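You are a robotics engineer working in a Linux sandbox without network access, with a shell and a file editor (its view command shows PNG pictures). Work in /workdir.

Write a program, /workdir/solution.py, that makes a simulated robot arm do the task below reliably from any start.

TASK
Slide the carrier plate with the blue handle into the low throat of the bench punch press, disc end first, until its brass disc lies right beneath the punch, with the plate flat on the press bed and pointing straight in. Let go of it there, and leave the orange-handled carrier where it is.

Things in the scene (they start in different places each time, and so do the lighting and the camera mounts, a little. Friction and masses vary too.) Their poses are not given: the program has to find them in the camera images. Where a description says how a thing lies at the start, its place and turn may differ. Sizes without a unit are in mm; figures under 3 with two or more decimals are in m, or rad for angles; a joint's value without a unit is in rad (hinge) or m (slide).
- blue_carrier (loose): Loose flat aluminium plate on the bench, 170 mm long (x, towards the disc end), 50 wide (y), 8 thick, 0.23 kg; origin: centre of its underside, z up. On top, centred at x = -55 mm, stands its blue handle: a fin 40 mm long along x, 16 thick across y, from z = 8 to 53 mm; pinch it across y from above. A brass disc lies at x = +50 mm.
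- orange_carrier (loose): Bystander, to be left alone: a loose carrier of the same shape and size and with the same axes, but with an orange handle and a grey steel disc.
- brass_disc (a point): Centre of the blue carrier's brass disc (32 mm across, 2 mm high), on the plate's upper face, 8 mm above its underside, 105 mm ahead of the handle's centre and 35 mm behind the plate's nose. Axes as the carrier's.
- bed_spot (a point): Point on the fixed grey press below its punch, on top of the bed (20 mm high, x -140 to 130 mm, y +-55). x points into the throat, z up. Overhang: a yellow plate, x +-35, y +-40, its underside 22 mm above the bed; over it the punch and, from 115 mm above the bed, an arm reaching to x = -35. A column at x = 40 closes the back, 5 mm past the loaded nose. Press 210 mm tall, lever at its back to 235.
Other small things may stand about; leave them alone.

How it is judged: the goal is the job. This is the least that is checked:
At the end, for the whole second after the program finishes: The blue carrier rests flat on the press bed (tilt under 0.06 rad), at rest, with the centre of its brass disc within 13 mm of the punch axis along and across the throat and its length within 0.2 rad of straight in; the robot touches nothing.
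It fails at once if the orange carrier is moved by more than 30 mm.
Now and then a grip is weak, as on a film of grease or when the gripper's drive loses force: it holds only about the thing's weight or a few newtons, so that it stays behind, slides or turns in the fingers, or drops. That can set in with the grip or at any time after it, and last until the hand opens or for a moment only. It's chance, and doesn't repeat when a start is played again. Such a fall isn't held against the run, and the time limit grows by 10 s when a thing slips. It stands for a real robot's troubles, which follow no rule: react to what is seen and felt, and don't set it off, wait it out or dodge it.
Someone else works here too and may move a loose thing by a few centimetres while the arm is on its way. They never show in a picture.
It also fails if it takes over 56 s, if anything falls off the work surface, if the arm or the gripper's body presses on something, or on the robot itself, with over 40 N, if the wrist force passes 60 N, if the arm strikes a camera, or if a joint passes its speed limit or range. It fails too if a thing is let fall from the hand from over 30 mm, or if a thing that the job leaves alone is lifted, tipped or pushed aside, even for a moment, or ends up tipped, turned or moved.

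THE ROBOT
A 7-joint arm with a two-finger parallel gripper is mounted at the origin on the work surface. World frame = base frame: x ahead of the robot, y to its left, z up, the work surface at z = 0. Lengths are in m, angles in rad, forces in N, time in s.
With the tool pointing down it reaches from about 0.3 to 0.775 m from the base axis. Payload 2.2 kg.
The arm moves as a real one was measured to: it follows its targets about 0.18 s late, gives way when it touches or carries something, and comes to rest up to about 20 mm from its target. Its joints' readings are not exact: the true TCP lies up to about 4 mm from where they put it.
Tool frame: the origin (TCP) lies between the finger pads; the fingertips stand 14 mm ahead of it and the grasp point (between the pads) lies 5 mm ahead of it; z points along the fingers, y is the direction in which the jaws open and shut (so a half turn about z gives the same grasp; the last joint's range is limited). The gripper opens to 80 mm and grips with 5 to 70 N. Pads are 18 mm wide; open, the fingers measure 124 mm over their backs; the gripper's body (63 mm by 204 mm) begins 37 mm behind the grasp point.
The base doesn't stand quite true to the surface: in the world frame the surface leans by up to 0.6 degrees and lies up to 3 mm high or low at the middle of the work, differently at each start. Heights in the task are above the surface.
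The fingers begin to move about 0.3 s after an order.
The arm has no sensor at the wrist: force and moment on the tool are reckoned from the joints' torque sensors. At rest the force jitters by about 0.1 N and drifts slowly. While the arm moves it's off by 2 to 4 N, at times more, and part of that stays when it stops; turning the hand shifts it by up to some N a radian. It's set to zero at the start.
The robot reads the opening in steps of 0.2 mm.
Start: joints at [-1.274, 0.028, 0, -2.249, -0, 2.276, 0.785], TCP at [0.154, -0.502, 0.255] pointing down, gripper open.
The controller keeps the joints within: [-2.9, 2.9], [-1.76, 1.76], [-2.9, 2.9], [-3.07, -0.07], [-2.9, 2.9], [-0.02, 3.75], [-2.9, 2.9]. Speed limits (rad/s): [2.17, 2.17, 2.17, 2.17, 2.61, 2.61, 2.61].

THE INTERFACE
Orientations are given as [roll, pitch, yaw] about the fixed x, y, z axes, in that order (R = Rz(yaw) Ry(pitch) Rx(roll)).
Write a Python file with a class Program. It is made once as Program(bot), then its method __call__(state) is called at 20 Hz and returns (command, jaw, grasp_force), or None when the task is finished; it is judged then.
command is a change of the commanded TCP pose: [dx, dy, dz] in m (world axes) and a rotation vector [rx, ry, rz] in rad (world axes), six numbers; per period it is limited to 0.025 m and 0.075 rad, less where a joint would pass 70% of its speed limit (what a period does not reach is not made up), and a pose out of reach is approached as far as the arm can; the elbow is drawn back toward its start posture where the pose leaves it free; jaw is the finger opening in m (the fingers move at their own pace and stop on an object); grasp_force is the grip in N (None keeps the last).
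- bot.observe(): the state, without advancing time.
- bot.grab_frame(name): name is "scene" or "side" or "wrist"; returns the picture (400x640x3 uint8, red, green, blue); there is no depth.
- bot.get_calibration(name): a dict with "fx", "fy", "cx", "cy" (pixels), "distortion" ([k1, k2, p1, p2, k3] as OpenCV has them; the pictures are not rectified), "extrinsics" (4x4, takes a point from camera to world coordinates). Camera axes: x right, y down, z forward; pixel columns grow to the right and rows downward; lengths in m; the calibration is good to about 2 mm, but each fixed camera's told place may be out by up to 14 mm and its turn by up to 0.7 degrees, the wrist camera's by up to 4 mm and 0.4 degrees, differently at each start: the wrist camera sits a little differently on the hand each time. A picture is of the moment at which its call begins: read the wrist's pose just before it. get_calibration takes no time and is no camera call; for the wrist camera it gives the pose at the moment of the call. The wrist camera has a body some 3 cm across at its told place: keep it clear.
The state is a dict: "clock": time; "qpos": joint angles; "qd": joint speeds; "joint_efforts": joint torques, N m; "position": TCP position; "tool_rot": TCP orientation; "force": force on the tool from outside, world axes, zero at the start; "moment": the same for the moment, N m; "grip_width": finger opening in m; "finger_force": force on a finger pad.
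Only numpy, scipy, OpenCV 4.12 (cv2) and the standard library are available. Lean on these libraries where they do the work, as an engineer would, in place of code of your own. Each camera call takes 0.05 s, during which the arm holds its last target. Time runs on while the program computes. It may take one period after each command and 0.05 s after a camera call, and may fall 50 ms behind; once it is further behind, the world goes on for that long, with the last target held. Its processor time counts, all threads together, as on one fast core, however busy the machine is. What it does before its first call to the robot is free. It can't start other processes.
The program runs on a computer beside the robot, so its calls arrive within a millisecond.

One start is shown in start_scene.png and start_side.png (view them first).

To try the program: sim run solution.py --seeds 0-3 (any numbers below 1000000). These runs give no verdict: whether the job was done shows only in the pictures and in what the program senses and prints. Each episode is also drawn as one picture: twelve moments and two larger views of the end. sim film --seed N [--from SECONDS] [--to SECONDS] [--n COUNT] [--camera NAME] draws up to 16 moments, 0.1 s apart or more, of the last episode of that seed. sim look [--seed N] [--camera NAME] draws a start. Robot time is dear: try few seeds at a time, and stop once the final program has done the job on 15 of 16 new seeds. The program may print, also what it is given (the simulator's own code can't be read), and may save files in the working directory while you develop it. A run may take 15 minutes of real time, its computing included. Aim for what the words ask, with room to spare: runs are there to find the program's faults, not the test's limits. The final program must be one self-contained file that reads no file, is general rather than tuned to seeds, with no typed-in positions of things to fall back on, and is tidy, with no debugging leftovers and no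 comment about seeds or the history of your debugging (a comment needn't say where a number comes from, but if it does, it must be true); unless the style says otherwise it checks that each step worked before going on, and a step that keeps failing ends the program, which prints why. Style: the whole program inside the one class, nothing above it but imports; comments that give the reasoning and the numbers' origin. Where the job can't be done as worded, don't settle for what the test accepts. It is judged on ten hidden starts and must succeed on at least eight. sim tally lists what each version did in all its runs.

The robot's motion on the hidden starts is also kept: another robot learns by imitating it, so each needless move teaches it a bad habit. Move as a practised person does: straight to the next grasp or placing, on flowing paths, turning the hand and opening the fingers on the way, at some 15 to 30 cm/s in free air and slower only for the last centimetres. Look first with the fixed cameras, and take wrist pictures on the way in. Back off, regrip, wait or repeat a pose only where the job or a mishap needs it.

View /workdir/start_scene.png

View /workdir/start_side.png

```bash
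cd /workdir; ls -la; sim --help; sim run --help; sim look --help; sim film --help; nproc; python3 -V
```

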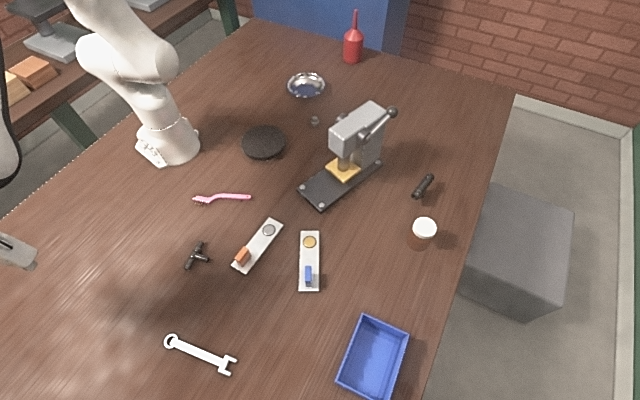

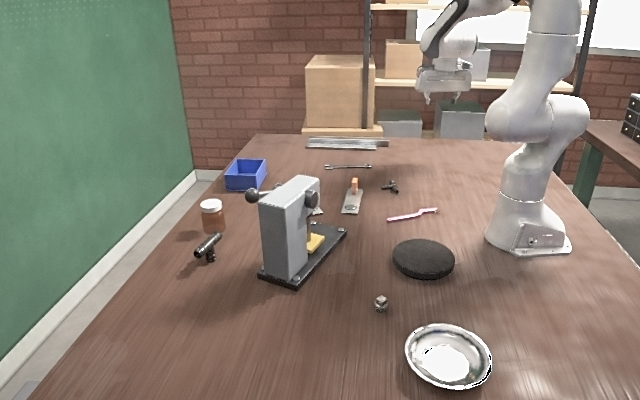

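```text
total 724
drwxr-xr-x  3 agent agent   4096 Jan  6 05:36 .
drwxr-xr-x 23 root  root    4096 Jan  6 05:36 ..
drwxr-xr-x  2 agent agent   4096 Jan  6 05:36 pics
-rw-r--r--  1 agent agent 387364 Jan  1  1970 start_scene.png
-rw-r--r--  1 agent agent 338329 Jan  1  1970 start_side.png
usage: sim [-h] {run,look,film,tally} ...

positional arguments:
  {run,look,film,tally}

options:
  -h, --help            show this help message and exit
usage: sim run [-h] [--seeds SEEDS] [--film] program

positional arguments:
  program

options:
  -h, --help     show this help message and exit
  --seeds SEEDS
  --film
usage: sim look [-h] [--seed SEED] [--camera CAMERA]

options:
  -h, --help       show this help message and exit
  --seed SEED
  --camera CAMERA
usage: sim film [-h] [--seed SEED] [--from START] [--to STOP] [--n N]
                [--camera CAMERA]

options:
  -h, --help       show this help message and exit
  --seed SEED
  --from START
  --to STOP
  --n N
  --camera CAMERA
4
Python 3.13.15
```

```bash
cd /workdir; for s in 0 1 2 3 4 5; do sim look --seed $s; done; sim look --seed 0 --camera wrist; ls -la pics; python3 -c "import cv2,scipy,numpy;print(cv2.__version__,scipy.__version__,numpy.__version__)"; sim tally
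```

```text
picture: /workdir/pics/look_1.png
picture: /workdir/pics/look_2.png
picture: /workdir/pics/look_3.png
picture: /workdir/pics/look_4.png
picture: /workdir/pics/look_5.png
picture: /workdir/pics/look_6.png
picture: /workdir/pics/look_7.png
total 2640
drwxr-xr-x 2 agent agent   4096 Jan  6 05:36 .
drwxr-xr-x 3 agent agent   4096 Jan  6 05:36 ..
-rw-r--r-- 1 agent agent 388663 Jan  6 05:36 look_1.png
-rw-r--r-- 1 agent agent 389257 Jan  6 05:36 look_2.png
-rw-r--r-- 1 agent agent 388539 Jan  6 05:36 look_3.png
-rw-r--r-- 1 agent agent 398266 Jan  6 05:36 look_4.png
-rw-r--r-- 1 agent agent 400536 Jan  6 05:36 look_5.png
-rw-r--r-- 1 agent agent 394624 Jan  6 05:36 look_6.png
-rw-r--r-- 1 agent agent 320888 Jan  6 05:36 look_7.png
4.12.0 1.16.1 2.3.5
no runs yet
```

```bash
cd /workdir; python3 -c "
import cv2,numpy as np
I=[cv2.imread(f'pics/look_{i}.png') for i in range(1,7)]
print(I[0].shape)
cv2.imwrite('m.png',np.vstack([np.hstack(I[i:i+2]) for i in (0,2,4)]))"
```

View /workdir/m.png

View /workdir/pics/look_7.png

```text
(400, 640, 3)
```

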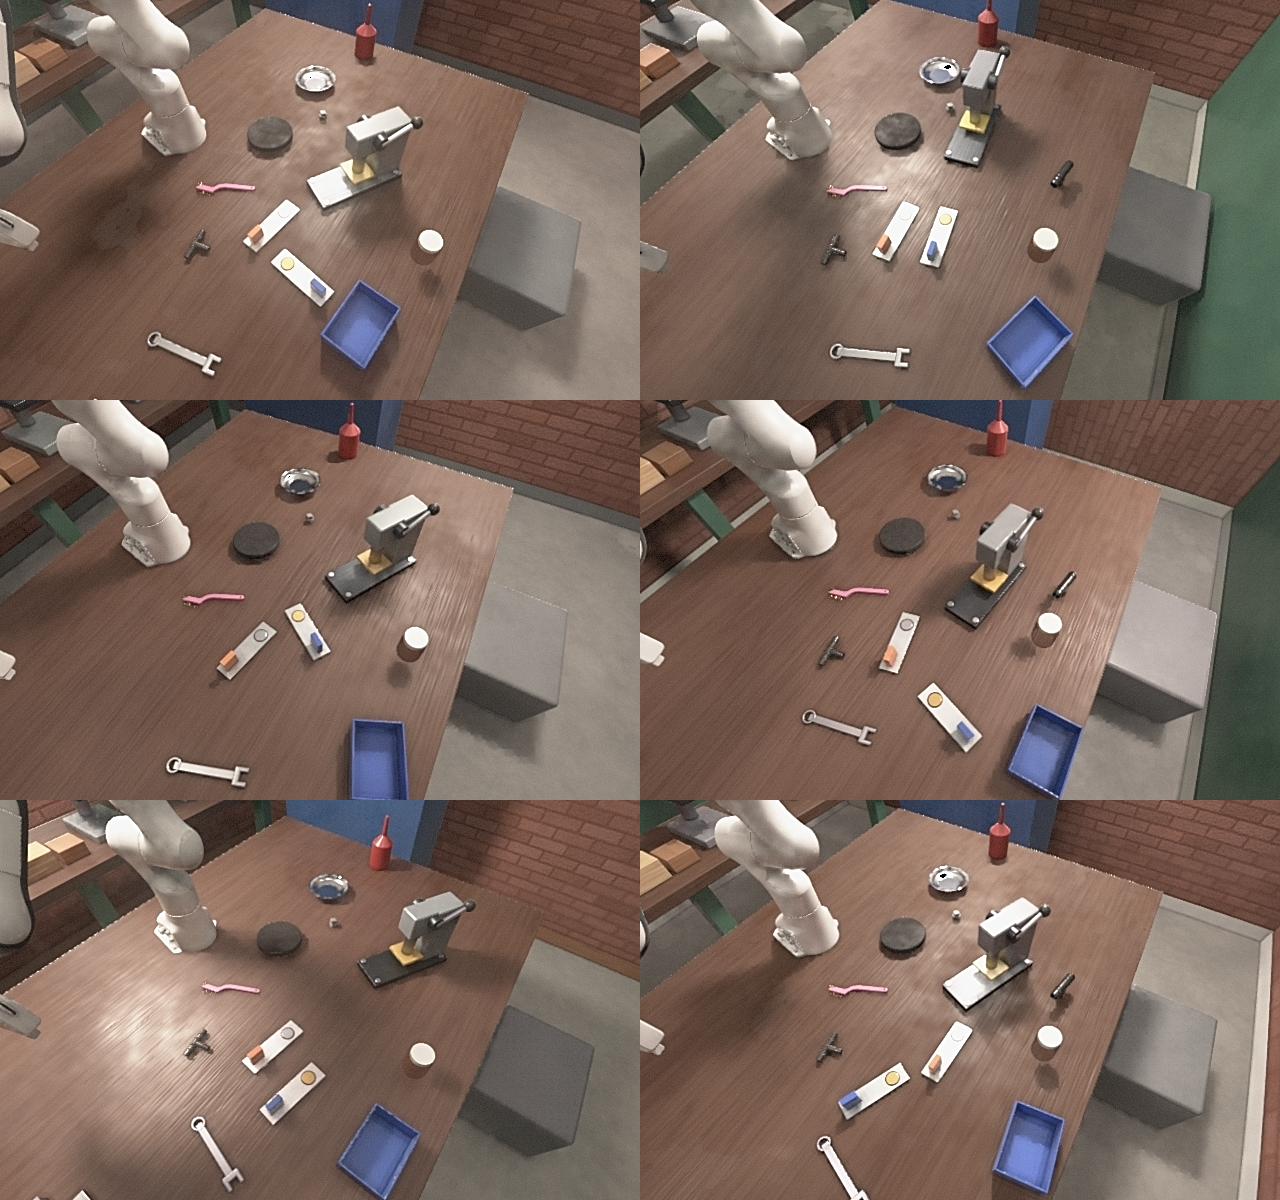

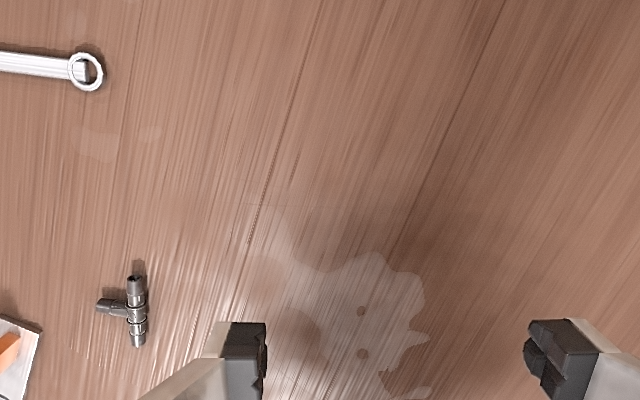

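```bash
cd /workdir; mkdir -p data; cat > probe0.py <<'E'
import numpy as np, pickle, time, os, glob
class Program:
    def __init__(s,bot): s.bot=bot
    def __call__(s,st):
        d={'state':st}
        for n in ('scene','side','wrist'):
            d[n]=(s.bot.get_calibration(n),s.bot.grab_frame(n))
        k=len(glob.glob('/workdir/data/s_*.pkl'))
        fn='/workdir/data/s_%d.pkl'%time.time_ns()
        pickle.dump(d,open(fn,'wb'))
        np.set_printoptions(precision=4,suppress=True)
        print(fn)
        if k==0:
            print(st)
            for n in ('scene','side','wrist'): print(d[n][0])
        return None
E
time sim run probe0.py --seeds 0-1; ls data pics
```

```text
seed 0: ran (1.45 s)
  peaks (forces smoothed over 0.04 s; joint_speed as a share of its limit): {'wrist_N': 0.07, 'joint_speed': 0.0}
  printed:
    /workdir/data/s_1799213801428496311.pkl
    {'clock': 0.0, 'qpos': array([-1.2741,  0.0276,  0.0001, -2.2526, -0.    ,  2.2766,  0.7854]), 'qd': array([-0.0024, -0.0009, -0.0022, -0.001 ,  0.0005,  0.0037,  0.0004]), 'joint_efforts': array([ -0.0464, -29.3199,  -0.0161,  21.5349,   0.4786,   2.4449,
             0.0296]), 'position': array([ 0.1531, -0.5007,  0.2531]), 'tool_rot': array([-3.1416,  0.0036, -1.274 ]), 'force': array([0., 0., 0.]), 'moment': array([-0.0024, -0.0016, -0.0037]), 'finger_force': 0.0, 'grip_width': 0.08058499999999999}
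    {'fx': 314.8618580418662, 'fy': 314.8618580418662, 'cx': 321.03631515337673, 'cy': 201.76155984737926, 'distortion': array([-0.0267,  0.    ,  0.    ,  0.    ,  0.    ]), 'extrinsics': array([[ 0.8597,  0.4265, -0.2812,  0.7836],
           [ 0.5108, -0.7124,  0.4811, -0.4277],
           [ 0.0048, -0.5573, -0.8303,  0.7742],
           [ 0.    ,  0.    ,  0.    ,  1.    ]])}
    {'fx': 408.5854006739282, 'fy': 408.5854006739282, 'cx': 317.24315109721897, 'cy': 203.32423476243812, 'distortion': array([-0.0949,  0.    ,  0.    ,  0.    ,  0.    ]), 'extrinsics': array([[-0.9806, -0.0937,  0.1722,  0.352 ],
           [-0.196 ,  0.4699, -0.8607,  0.9947],
           [-0.0003, -0.8777, -0.4792,  0.5922],
           [ 0.    ,  0.    ,  0.    ,  1.    ]])}
    {'fx': 363.9889495082826, 'fy': 363.9889495082826, 'cx': 317.24959453998423, 'cy': 207.75416931082174, 'distortion': array([-0.0333,  0.    ,  0.    ,  0.    ,  0.    ]), 'extrinsics': array([[-0.956 , -0.2759, -0.0997,  0.1962],
           [-0.2933,  0.8983,  0.327 , -0.5637],
           [-0.0006,  0.3419, -0.9398,  0.3312],
           [ 0.    ,  0.    ,  0.    ,  1.    ]])}
seed 1: ran (1.45 s)
  peaks (forces smoothed over 0.04 s; joint_speed as a share of its limit): {'wrist_N': 0.06, 'joint_speed': 0.0}
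  printed:
    /workdir/data/s_1799213801481689759.pkl
2 run
data:
s_1799213801428496311.pkl
s_1799213801481689759.pkl

pics:
look_1.png
look_2.png
look_3.png
look_4.png
look_5.png
look_6.png
look_7.png

real	0m1.731s
user	0m0.019s
sys	0m0.004s
```

```bash
cd /workdir; sim run probe0.py --seeds 2-15 | grep -c ran; i=0; for f in $(ls data/s_*.pkl); do mv $f data/start$i.pkl; i=$((i+1)); done
cat > rect.py <<'E'
import pickle,cv2,numpy as np
def proj(c,P):
    T=np.linalg.inv(c['extrinsics']);p=P@T[:3,:3].T+T[:3,3];u=p[...,:2]/p[...,2:];r=(u**2).sum(-1,keepdims=True)
    return u*(1+c['distortion'][0]*r)*c['fx']+[c['cx'],c['cy']]
if __name__=='__main__':
  O=[]
  for i in range(16):
    d=pickle.load(open(f'data/start{i}.pkl','rb'));c,im=d['scene']
    X,Y=np.meshgrid(np.arange(.2,.9,.002),np.arange(.45,-.45,-.002))
    uv=proj(c,np.stack([X,Y,X*0+.015],-1)).astype('f4')
    o=cv2.remap(im,uv[...,0],uv[...,1],cv2.INTER_CUBIC)[...,::-1].copy()
    cv2.putText(o,str(i),(5,20),0,.7,(255,255,255),2)
    O.append(o)
  cv2.imwrite('m.png',np.vstack([np.hstack(O[i:i+4]) for i in range(0,16,4)]))
E
python3 rect.py
```

View /workdir/m.png

```text
14
```

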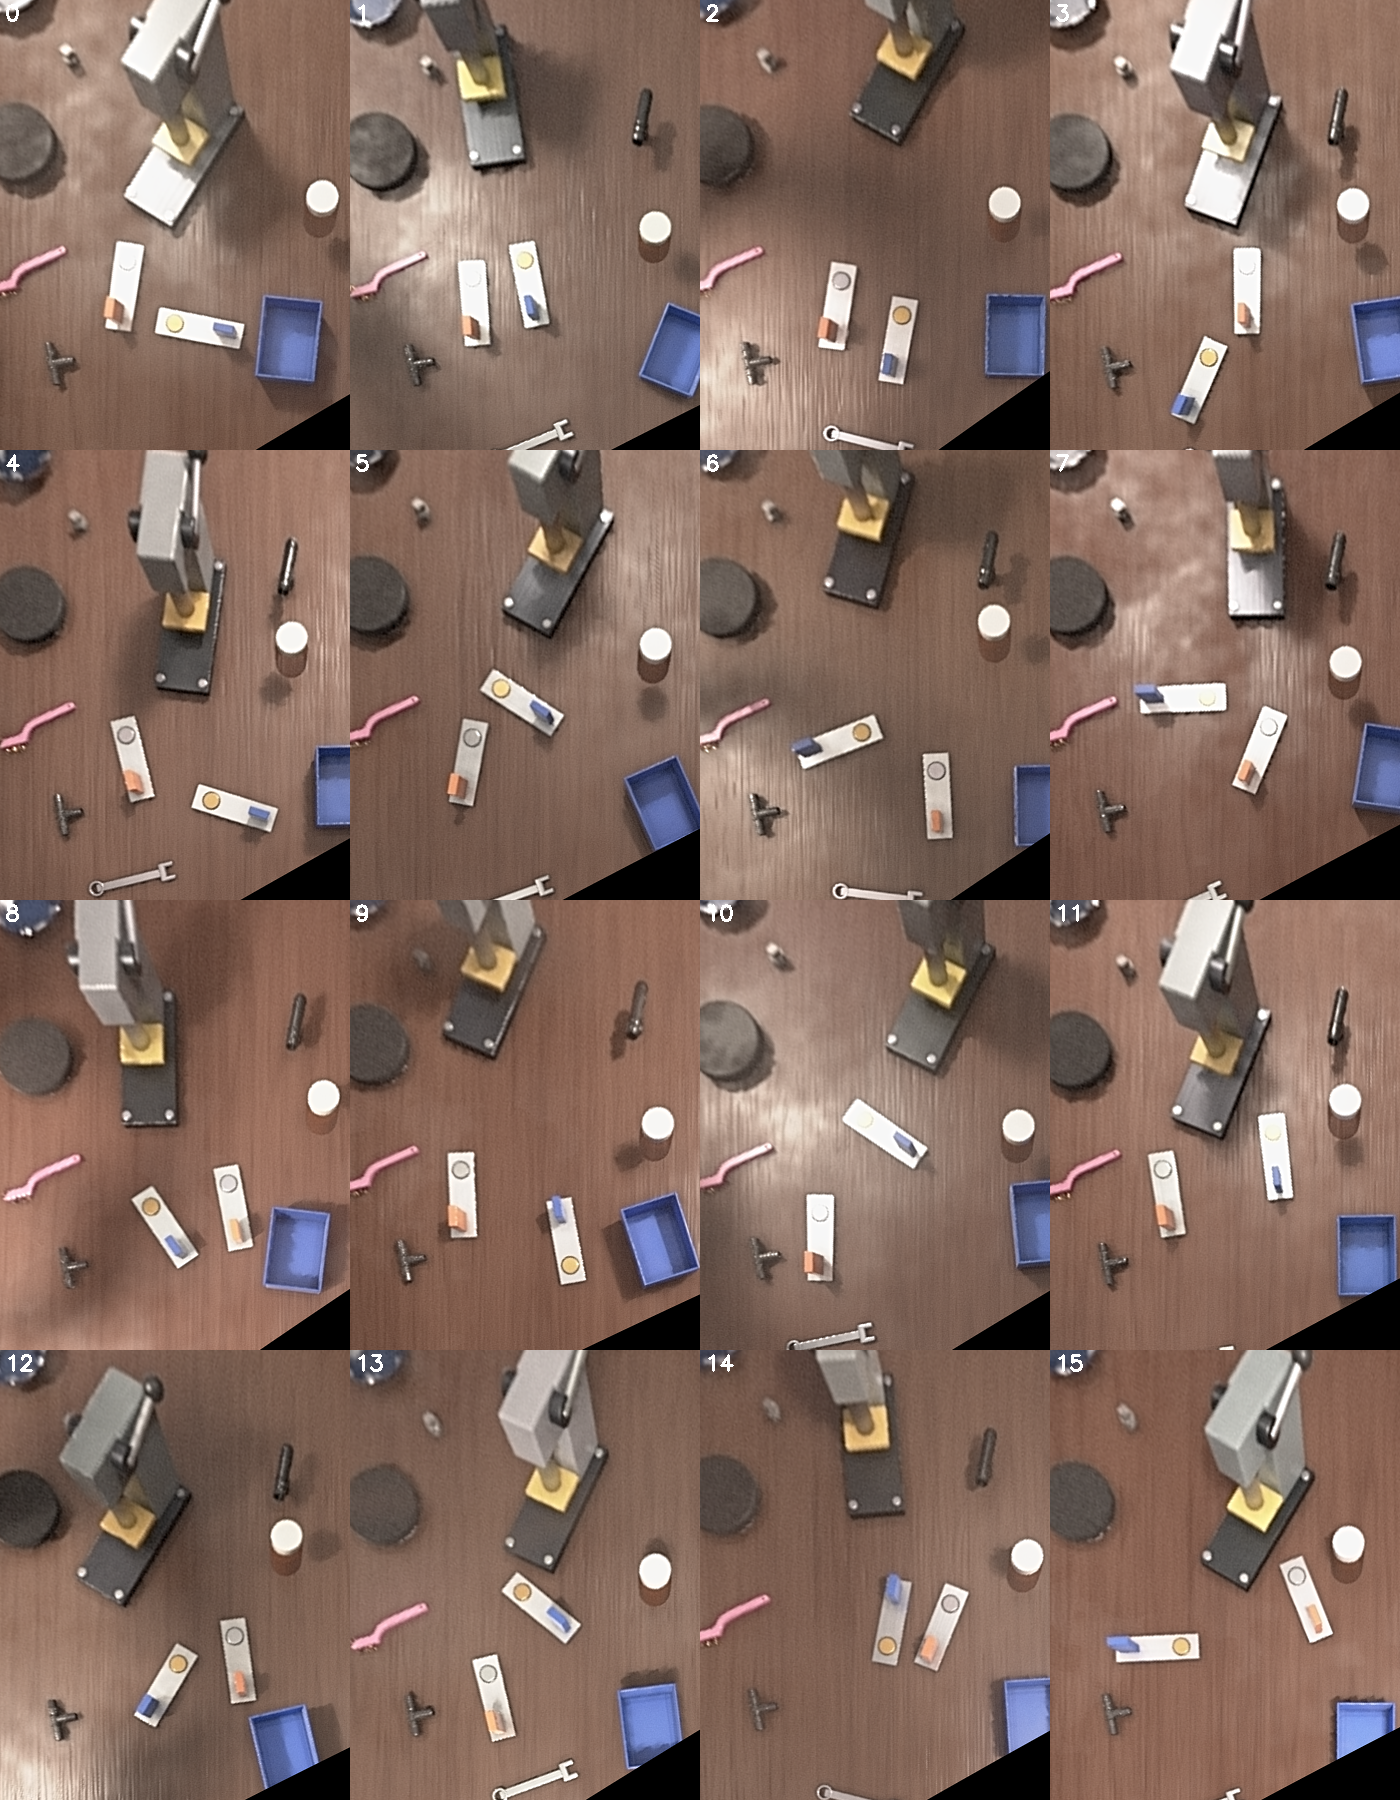

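```bash
cd /workdir; cat > kin.py <<'E'
import numpy as np,pickle
from scipy.spatial.transform import Rotation as Ro
np.set_printoptions(precision=3,suppress=True,linewidth=150)
DH=[(0,.333,0),(0,0,-1),(0,.316,1),(.0825,0,1),(-.0825,.384,-1),(0,0,1),(.088,0,1)]
def fk(q,L=.2104):
    T=np.eye(4);Z=[];O=[]
    for (a,d,al),t in zip(DH,q):
        al*=np.pi/2;ca,sa,c,s=np.cos(al),np.sin(al),np.cos(t),np.sin(t)
        T=T@np.array([[c,-s,0,a],[s*ca,c*ca,-sa,-d*sa],[s*sa,c*sa,ca,d*ca],[0,0,0,1]]);Z.append(T[:3,2]);O.append(T[:3,3])
    E=np.eye(4);E[:3,:3]=Ro.from_euler('z',-np.pi/4).as_matrix();E[2,3]=L
    T=T@E;Z=np.array(Z);O=np.array(O)
    return T,np.vstack([np.cross(Z,T[:3,3]-O).T,Z.T])
def ik(p,R,q,q3=0):
    q=np.array(q,float);q[2]=q3;m=[0,1,3,4,5,6]
    for i in range(100):
        T,J=fk(q);e=np.r_[p-T[:3,3],Ro.from_matrix(R@T[:3,:3].T).as_rotvec()]
        q[m]+=.4*np.linalg.solve(J[:,m],e)
    return q
def Rt(psi,t): return Ro.from_euler('z',psi).as_matrix()@Ro.from_euler('y',-t).as_matrix()@np.diag([-1.,1,-1])
if __name__=='__main__':
  for i in range(4):
    d=pickle.load(open(f'data/start{i}.pkl','rb'));s=d['state']
    T,_=fk(s['qpos']);print(T[:3,3]-s['position'],Ro.from_matrix(T[:3,:3]).as_euler('xyz')-s['tool_rot'])
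    print(np.linalg.inv(T)@d['wrist'][0]['extrinsics'])
  for p,psi in (((.53,.07,.06),55),((.6,.2,.06),58),((.5,.1,.06),90),((.41,-.15,.04),20),((.41,-.03,.04),0),((.6,-.2,.04),25)):
    for t,q3 in ((0,0),(.3,0),(-.3,0),(0,.5),(0,-.5),(0,-1)):
        print(p,psi,t,q3,ik(np.array(p),Rt(np.radians(psi),t),[0,.4,0,-2.2,0,2.6,2.8],q3))
E
python3 kin.py
```

```text
[-0.     0.    -0.005] [ 0. -0.  0.]
[[ 0.001 -0.941 -0.338  0.073]
 [ 1.     0.001 -0.    -0.023]
 [ 0.001 -0.338  0.941 -0.083]
 [ 0.     0.     0.     1.   ]]
[-0.     0.    -0.005] [ 0. -0.  0.]
[[ 0.001 -0.941 -0.338  0.073]
 [ 1.     0.001 -0.    -0.023]
 [ 0.001 -0.338  0.941 -0.083]
 [ 0.     0.     0.     1.   ]]
[-0.     0.    -0.005] [ 0. -0.  0.]
[[ 0.001 -0.941 -0.338  0.073]
 [ 1.     0.001 -0.    -0.023]
 [ 0.001 -0.338  0.941 -0.083]
 [ 0.     0.     0.     1.   ]]
[-0.     0.    -0.005] [ 0. -0.  0.]
[[ 0.001 -0.941 -0.338  0.073]
 [ 1.     0.001 -0.    -0.023]
 [ 0.001 -0.338  0.941 -0.083]
 [ 0.     0.     0.     1.   ]]
(0.53, 0.07, 0.06) 55 0 0 [ 0.131  0.441  0.    -2.264  0.     2.705  3.098]
(0.53, 0.07, 0.06) 55 0.3 0 [ 0.17   0.433  0.    -2.314  0.876  2.865  2.303]
(0.53, 0.07, 0.06) 55 -0.3 0 [ 0.179  0.507  0.    -2.09  -0.299  2.358  3.384]
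(0.53, 0.07, 0.06) 55 0 0.5 [-0.415  0.511  0.5   -2.24  -0.512  2.642  3.456]
(0.53, 0.07, 0.06) 55 0 -0.5 [ 0.677  0.511 -0.5   -2.24   0.512  2.642  2.741]
(0.53, 0.07, 0.06) 55 0 -1 [ 1.172  0.817 -1.    -2.178  1.068  2.366  2.407]
(0.6, 0.2, 0.06) 58 0 0 [ 0.322  0.643  0.    -1.884  0.     2.527  3.236]
(0.6, 0.2, 0.06) 58 0.3 0 [ 0.334  0.608  0.    -2.016  0.597  2.806  2.7  ]
(0.6, 0.2, 0.06) 58 -0.3 0 [ 0.365  0.747  0.    -1.646 -0.213  2.14   3.418]
(0.6, 0.2, 0.06) 58 0 0.5 [-0.156  0.726  0.5   -1.86  -0.524  2.452  3.566]
(0.6, 0.2, 0.06) 58 0 -0.5 [ 0.8    0.726 -0.5   -1.86   0.524  2.452  2.907]
(0.6, 0.2, 0.06) 58 0 -1 [ 1.202  1.032 -1.    -1.805  1.074  2.178  2.632]
(0.5, 0.1, 0.06) 90 0 0 [ 0.197  0.395  0.    -2.351  0.     2.746  2.554]
(0.5, 0.1, 0.06) 90 0.3 0 [ 0.179  0.401  0.    -2.329  0.716  2.683  1.881]
(0.5, 0.1, 0.06) 90 -0.3 0 [ 0.243  0.422  0.    -2.268 -0.538  2.547  3.069]
(0.5, 0.1, 0.06) 90 0 0.5 [-0.362  0.461  0.5   -2.327 -0.507  2.687  2.913]
(0.5, 0.1, 0.06) 90 0 -0.5 [ 0.757  0.461 -0.5   -2.327  0.507  2.687  2.194]
(0.5, 0.1, 0.06) 90 0 -1 [ 1.272  0.758 -1.    -2.264  1.064  2.419  1.848]
(0.41, -0.15, 0.04) 20 0 0 [-0.351  0.33   0.    -2.581  0.     2.911  3.227]
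(0.41, -0.15, 0.04) 20 0.3 0 [-0.231  0.355  0.    -2.516  1.47   2.978  1.9  ]
(0.41, -0.15, 0.04) 20 -0.3 0 [-0.315  0.376  0.    -2.41  -0.319  2.523  3.549]
(0.41, -0.15, 0.04) 20 0 0.5 [-0.973  0.397  0.5   -2.542 -0.657  2.833  3.705]
(0.41, -0.15, 0.04) 20 0 -0.5 [ 0.272  0.397 -0.5   -2.542  0.657  2.833  2.749]
(0.41, -0.15, 0.04) 20 0 -1 [ 0.832  0.695 -1.    -2.472  1.207  2.527  2.402]
(0.41, -0.03, 0.04) 0 0 0 [-0.073  0.291  0.    -2.661  0.     2.952  3.854]
(0.41, -0.03, 0.04) 0 0.3 0 [ 0.106  0.393  0.    -2.423  2.28   3.183  1.748]
(0.41, -0.03, 0.04) 0 -0.3 0 [-0.069  0.346  0.    -2.46  -0.034  2.506  3.889]
(0.41, -0.03, 0.04) 0 0 0.5 [-0.714  0.355  0.5   -2.619 -0.686  2.875  4.355]
(0.41, -0.03, 0.04) 0 0 -0.5 [ 0.568  0.355 -0.5   -2.619  0.686  2.875  3.353]
(0.41, -0.03, 0.04) 0 0 -1 [ 1.142  0.639 -1.    -2.548  1.223  2.579  3.007]
(0.6, -0.2, 0.04) 25 0 0 [-0.322  0.686  0.    -1.872  0.     2.558  3.169]
(0.6, -0.2, 0.04) 25 0.3 0 [-0.31   0.657  0.    -1.986  0.645  2.802  2.587]
(0.6, -0.2, 0.04) 25 -0.3 0 [-0.276  0.78   0.    -1.648 -0.239  2.185  3.376]
(0.6, -0.2, 0.04) 25 0 0.5 [-0.803  0.774  0.5   -1.844 -0.57   2.472  3.526]
(0.6, -0.2, 0.04) 25 0 -0.5 [ 0.16   0.774 -0.5   -1.844  0.57   2.472  2.812]
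(0.6, -0.2, 0.04) 25 0 -1 [ 0.559  1.09  -1.    -1.788  1.134  2.174  2.543]
```

```bash
cd /workdir; python3 -c "
import pickle,cv2,numpy as np
O=[]
for i in (0,2,7,10):
    d=pickle.load(open(f'data/start{i}.pkl','rb'))
    O.append(np.hstack([cv2.resize(d['scene'][1][70:330,220:480,::-1],None,fx=2.5,fy=2.5,interpolation=cv2.INTER_CUBIC),cv2.resize(d['side'][1][110:370,170:430,::-1],None,fx=2.5,fy=2.5,interpolation=cv2.INTER_CUBIC)]))
cv2.imwrite('m.png',np.vstack(O[:2]));cv2.imwrite('m2.png',np.vstack(O[2:]))"
```

View /workdir/m.png

View /workdir/m2.png

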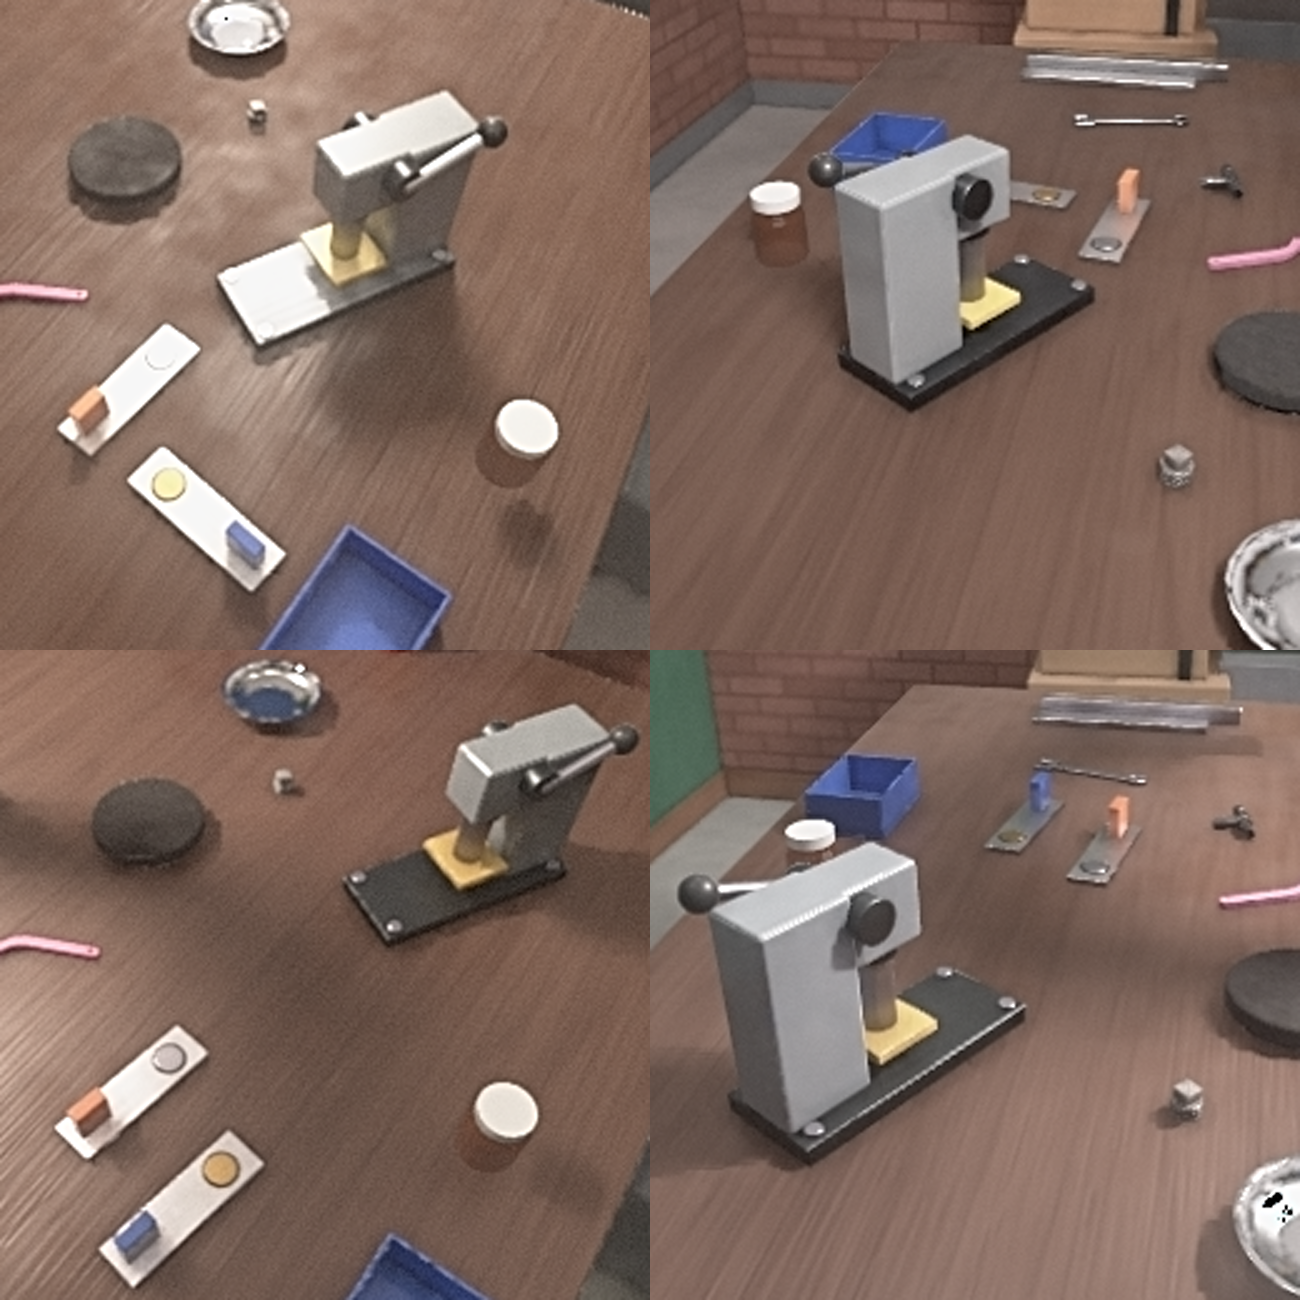

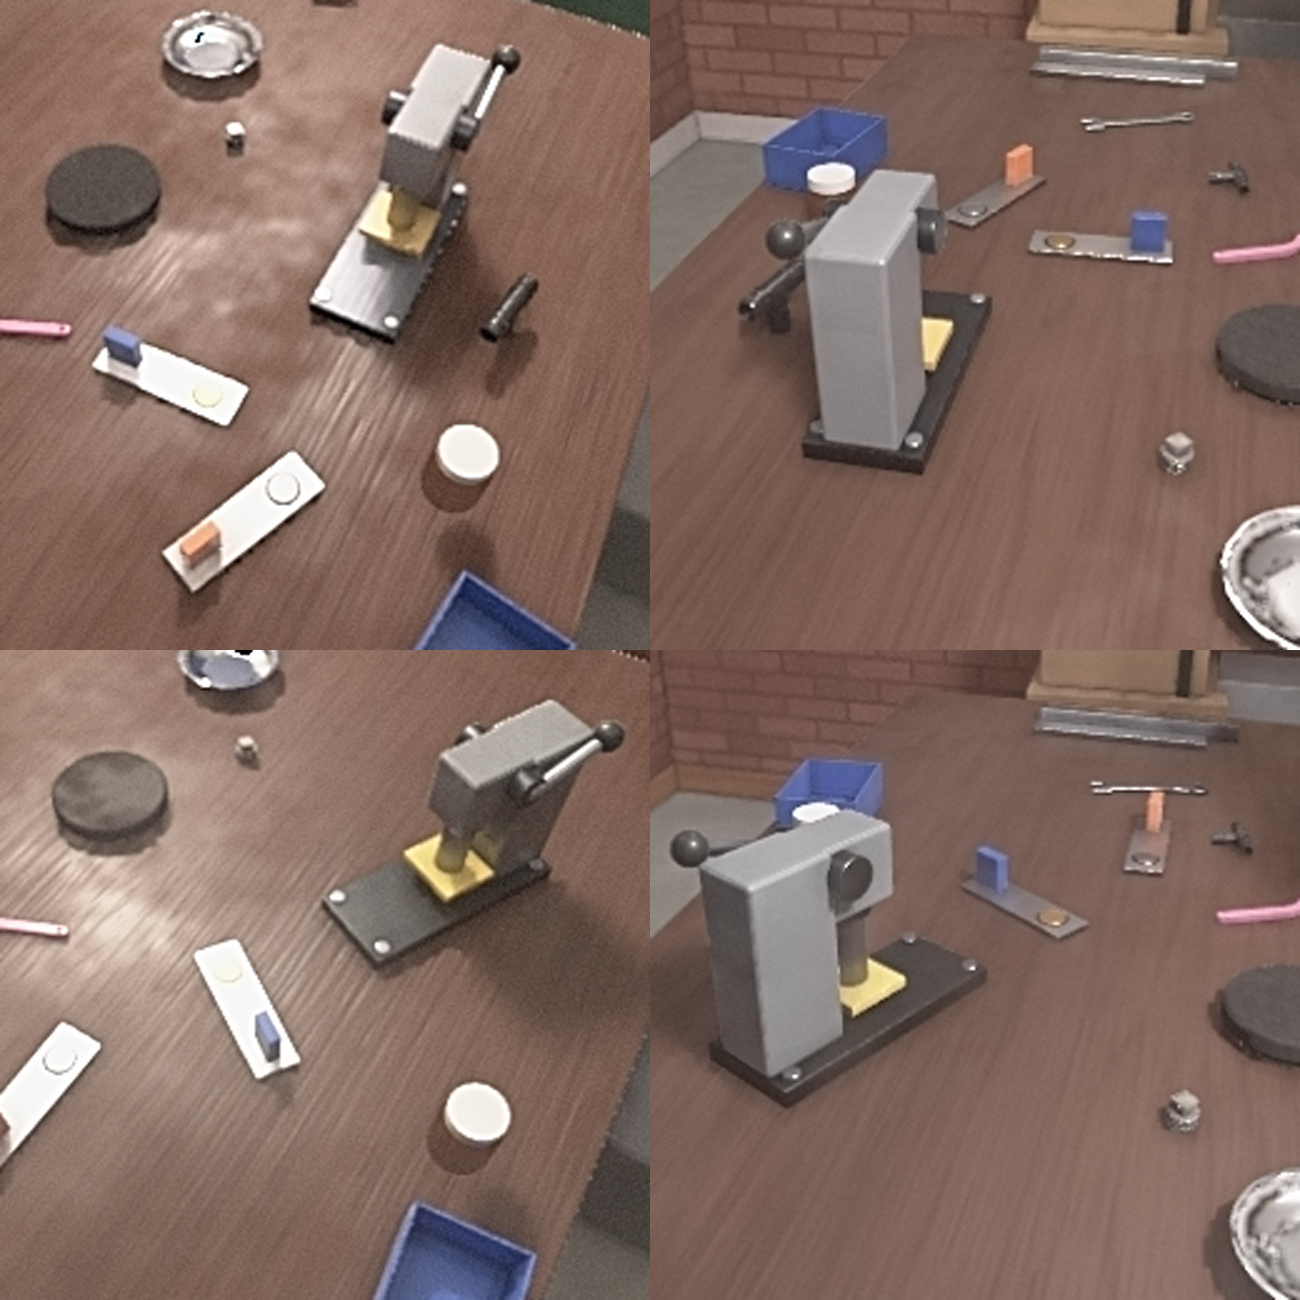

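```bash
cd /workdir; cat > vis.py <<'E'
import numpy as np, cv2
from scipy.spatial.transform import Rotation
class V:
    CARRIER_BOXES = np.array([[[-85, -25, 0], [85, 25, 8]], [[-75, -8, 8], [-35, 8, 53]]]) / 1000
    PRESS_BOXES = np.array([[[-140, -55, -20], [130, 55, 0]], [[-35, -40, 22], [35, 40, 32]],
        [[-35, -30, 115], [40, 30, 190]],[[40, -35, 0], [120, 35, 190]],[[-15,-15,32],[15,15,115]]]) / 1000
    @staticmethod
    def pose(xyz=(0,0,0), yaw=0., pitch=0.):
        T=np.eye(4);T[:3,:3]=Rotation.from_euler('yz',[pitch,yaw]).as_matrix();T[:3,3]=xyz;return T
    @staticmethod
    def apply(T,P): return P@T[:3,:3].T+T[:3,3]
    @staticmethod
    def edges(box,step,top_only=False):
        lo,hi=box;P=[];D=[]
        for a in range(3):
            b,c=[k for k in range(3) if k!=a]
            n=max(1,round((hi[a]-lo[a])/step))
            for u in (lo[b],hi[b]):
                for v in (lo[c],hi[c]):
                    if top_only and (a==2 or v!=hi[2]): continue
                    p=np.zeros((n,3));p[:,a]=lo[a]+(np.arange(n)+.5)/n*(hi[a]-lo[a]);p[:,b]=u;p[:,c]=v
                    P.append(np.hstack([p,np.tile(np.eye(3)[a],(n,1))]))
        return np.vstack(P)
    def project(s,cam,P):
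        T=cam['extrinsics'];p=(P-T[:3,3])@T[:3,:3];u=p[...,:2]/np.maximum(p[...,2:],1e-3)
        r=np.minimum((u*u).sum(-1,keepdims=True),2)
        return u*(1+cam['distortion'][0]*r)*[cam['fx'],cam['fy']]+[cam['cx'],cam['cy']]
    def back(s,cam,uv,z):
        K=np.array([[cam['fx'],0,cam['cx']],[0,cam['fy'],cam['cy']],[0,0,1]])
        u=cv2.undistortPoints(np.array([[uv]],float),K,np.asarray(cam['distortion']))[0,0]
        T=cam['extrinsics'];d=T[:3,:3]@np.r_[u,1];return T[:3,3]+d*(z-T[2,3])/d[2]
E
cat > t1.py <<'E'
from vis import *
import pickle
v=V()
d=pickle.load(open('data/start2.pkl','rb'))
from scipy.optimize import least_squares
def tri(a,b):
    a=np.array(a)/2.5+[220-.3,70-.3];b=(np.array(b)-[650,0])/2.5+[170-.3,110-.3]
    r=least_squares(lambda p:np.r_[v.project(d['scene'][0],p)-a,v.project(d['side'][0],p)-b],[.5,0,0]);return r.x.round(3),r.fun.round(1)
print('bedcorner',tri((345,878-650),(1026,1007-650)))
print('headtopL',tri((451,745-650),(916,865-650)))
print('headtopR',tri((478,768-650),(872,844-650)))
d=pickle.load(open('data/start0.pkl','rb'))
print('jar',tri((527,427),(776,192)))
print('bin',tri((350,528),(880,115)),tri((450,598),(830,152)))
d=pickle.load(open('data/start7.pkl','rb'))
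print('jar',tri((468,452),(831,174)))
print('bin',tri((464,573),(815,160)),tri((464,573),(764,147)))
E
python3 t1.py
python3 -c "
import pickle,cv2,numpy as np
O=[]
for i in range(16):
    im=pickle.load(open(f'data/start{i}.pkl','rb'))['scene'][1]
    h=cv2.cvtColor(im,cv2.COLOR_RGB2HSV)
    b=cv2.inRange(h,(100,70,50),(130,255,255));y=cv2.inRange(h,(16,60,130),(35,255,255));o=cv2.inRange(h,(4,110,170),(14,255,255))
    O.append((im[...,::-1]//4+np.dstack([b,y,o])//4*3)[40:380,150:560])
cv2.imwrite('m.png',np.vstack([np.hstack(O[i:i+4]) for i in range(0,16,4)]))"
```

View /workdir/m.png

```text
bedcorner (array([0.508, 0.221, 0.019]), array([ 1.7,  0.6,  1.3, -0.2]))
headtopL (array([0.579, 0.304, 0.205]), array([ 3.7,  0.9,  2.8, -0.1]))
headtopR (array([0.622, 0.283, 0.209]), array([4.2, 0.8, 3.4, 0.1]))
jar (array([0.837, 0.017, 0.073]), array([-1. , -0. , -1.2, -0.2]))
bin (array([ 0.745, -0.171,  0.1  ]), array([4.4, 0.7, 6.5, 0. ])) (array([ 0.841, -0.166,  0.043]), array([-0.3, -0. , -0.5, -0.1]))
jar (array([0.791, 0.002, 0.06 ]), array([1.3, 0. , 1.5, 0.2]))
bin (array([ 0.839, -0.098,  0.026]), array([4.5, 0.1, 6.2, 1.1])) (array([ 0.859, -0.09 ,  0.035]), array([14.4,  0.1, 19.9,  4. ]))
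```

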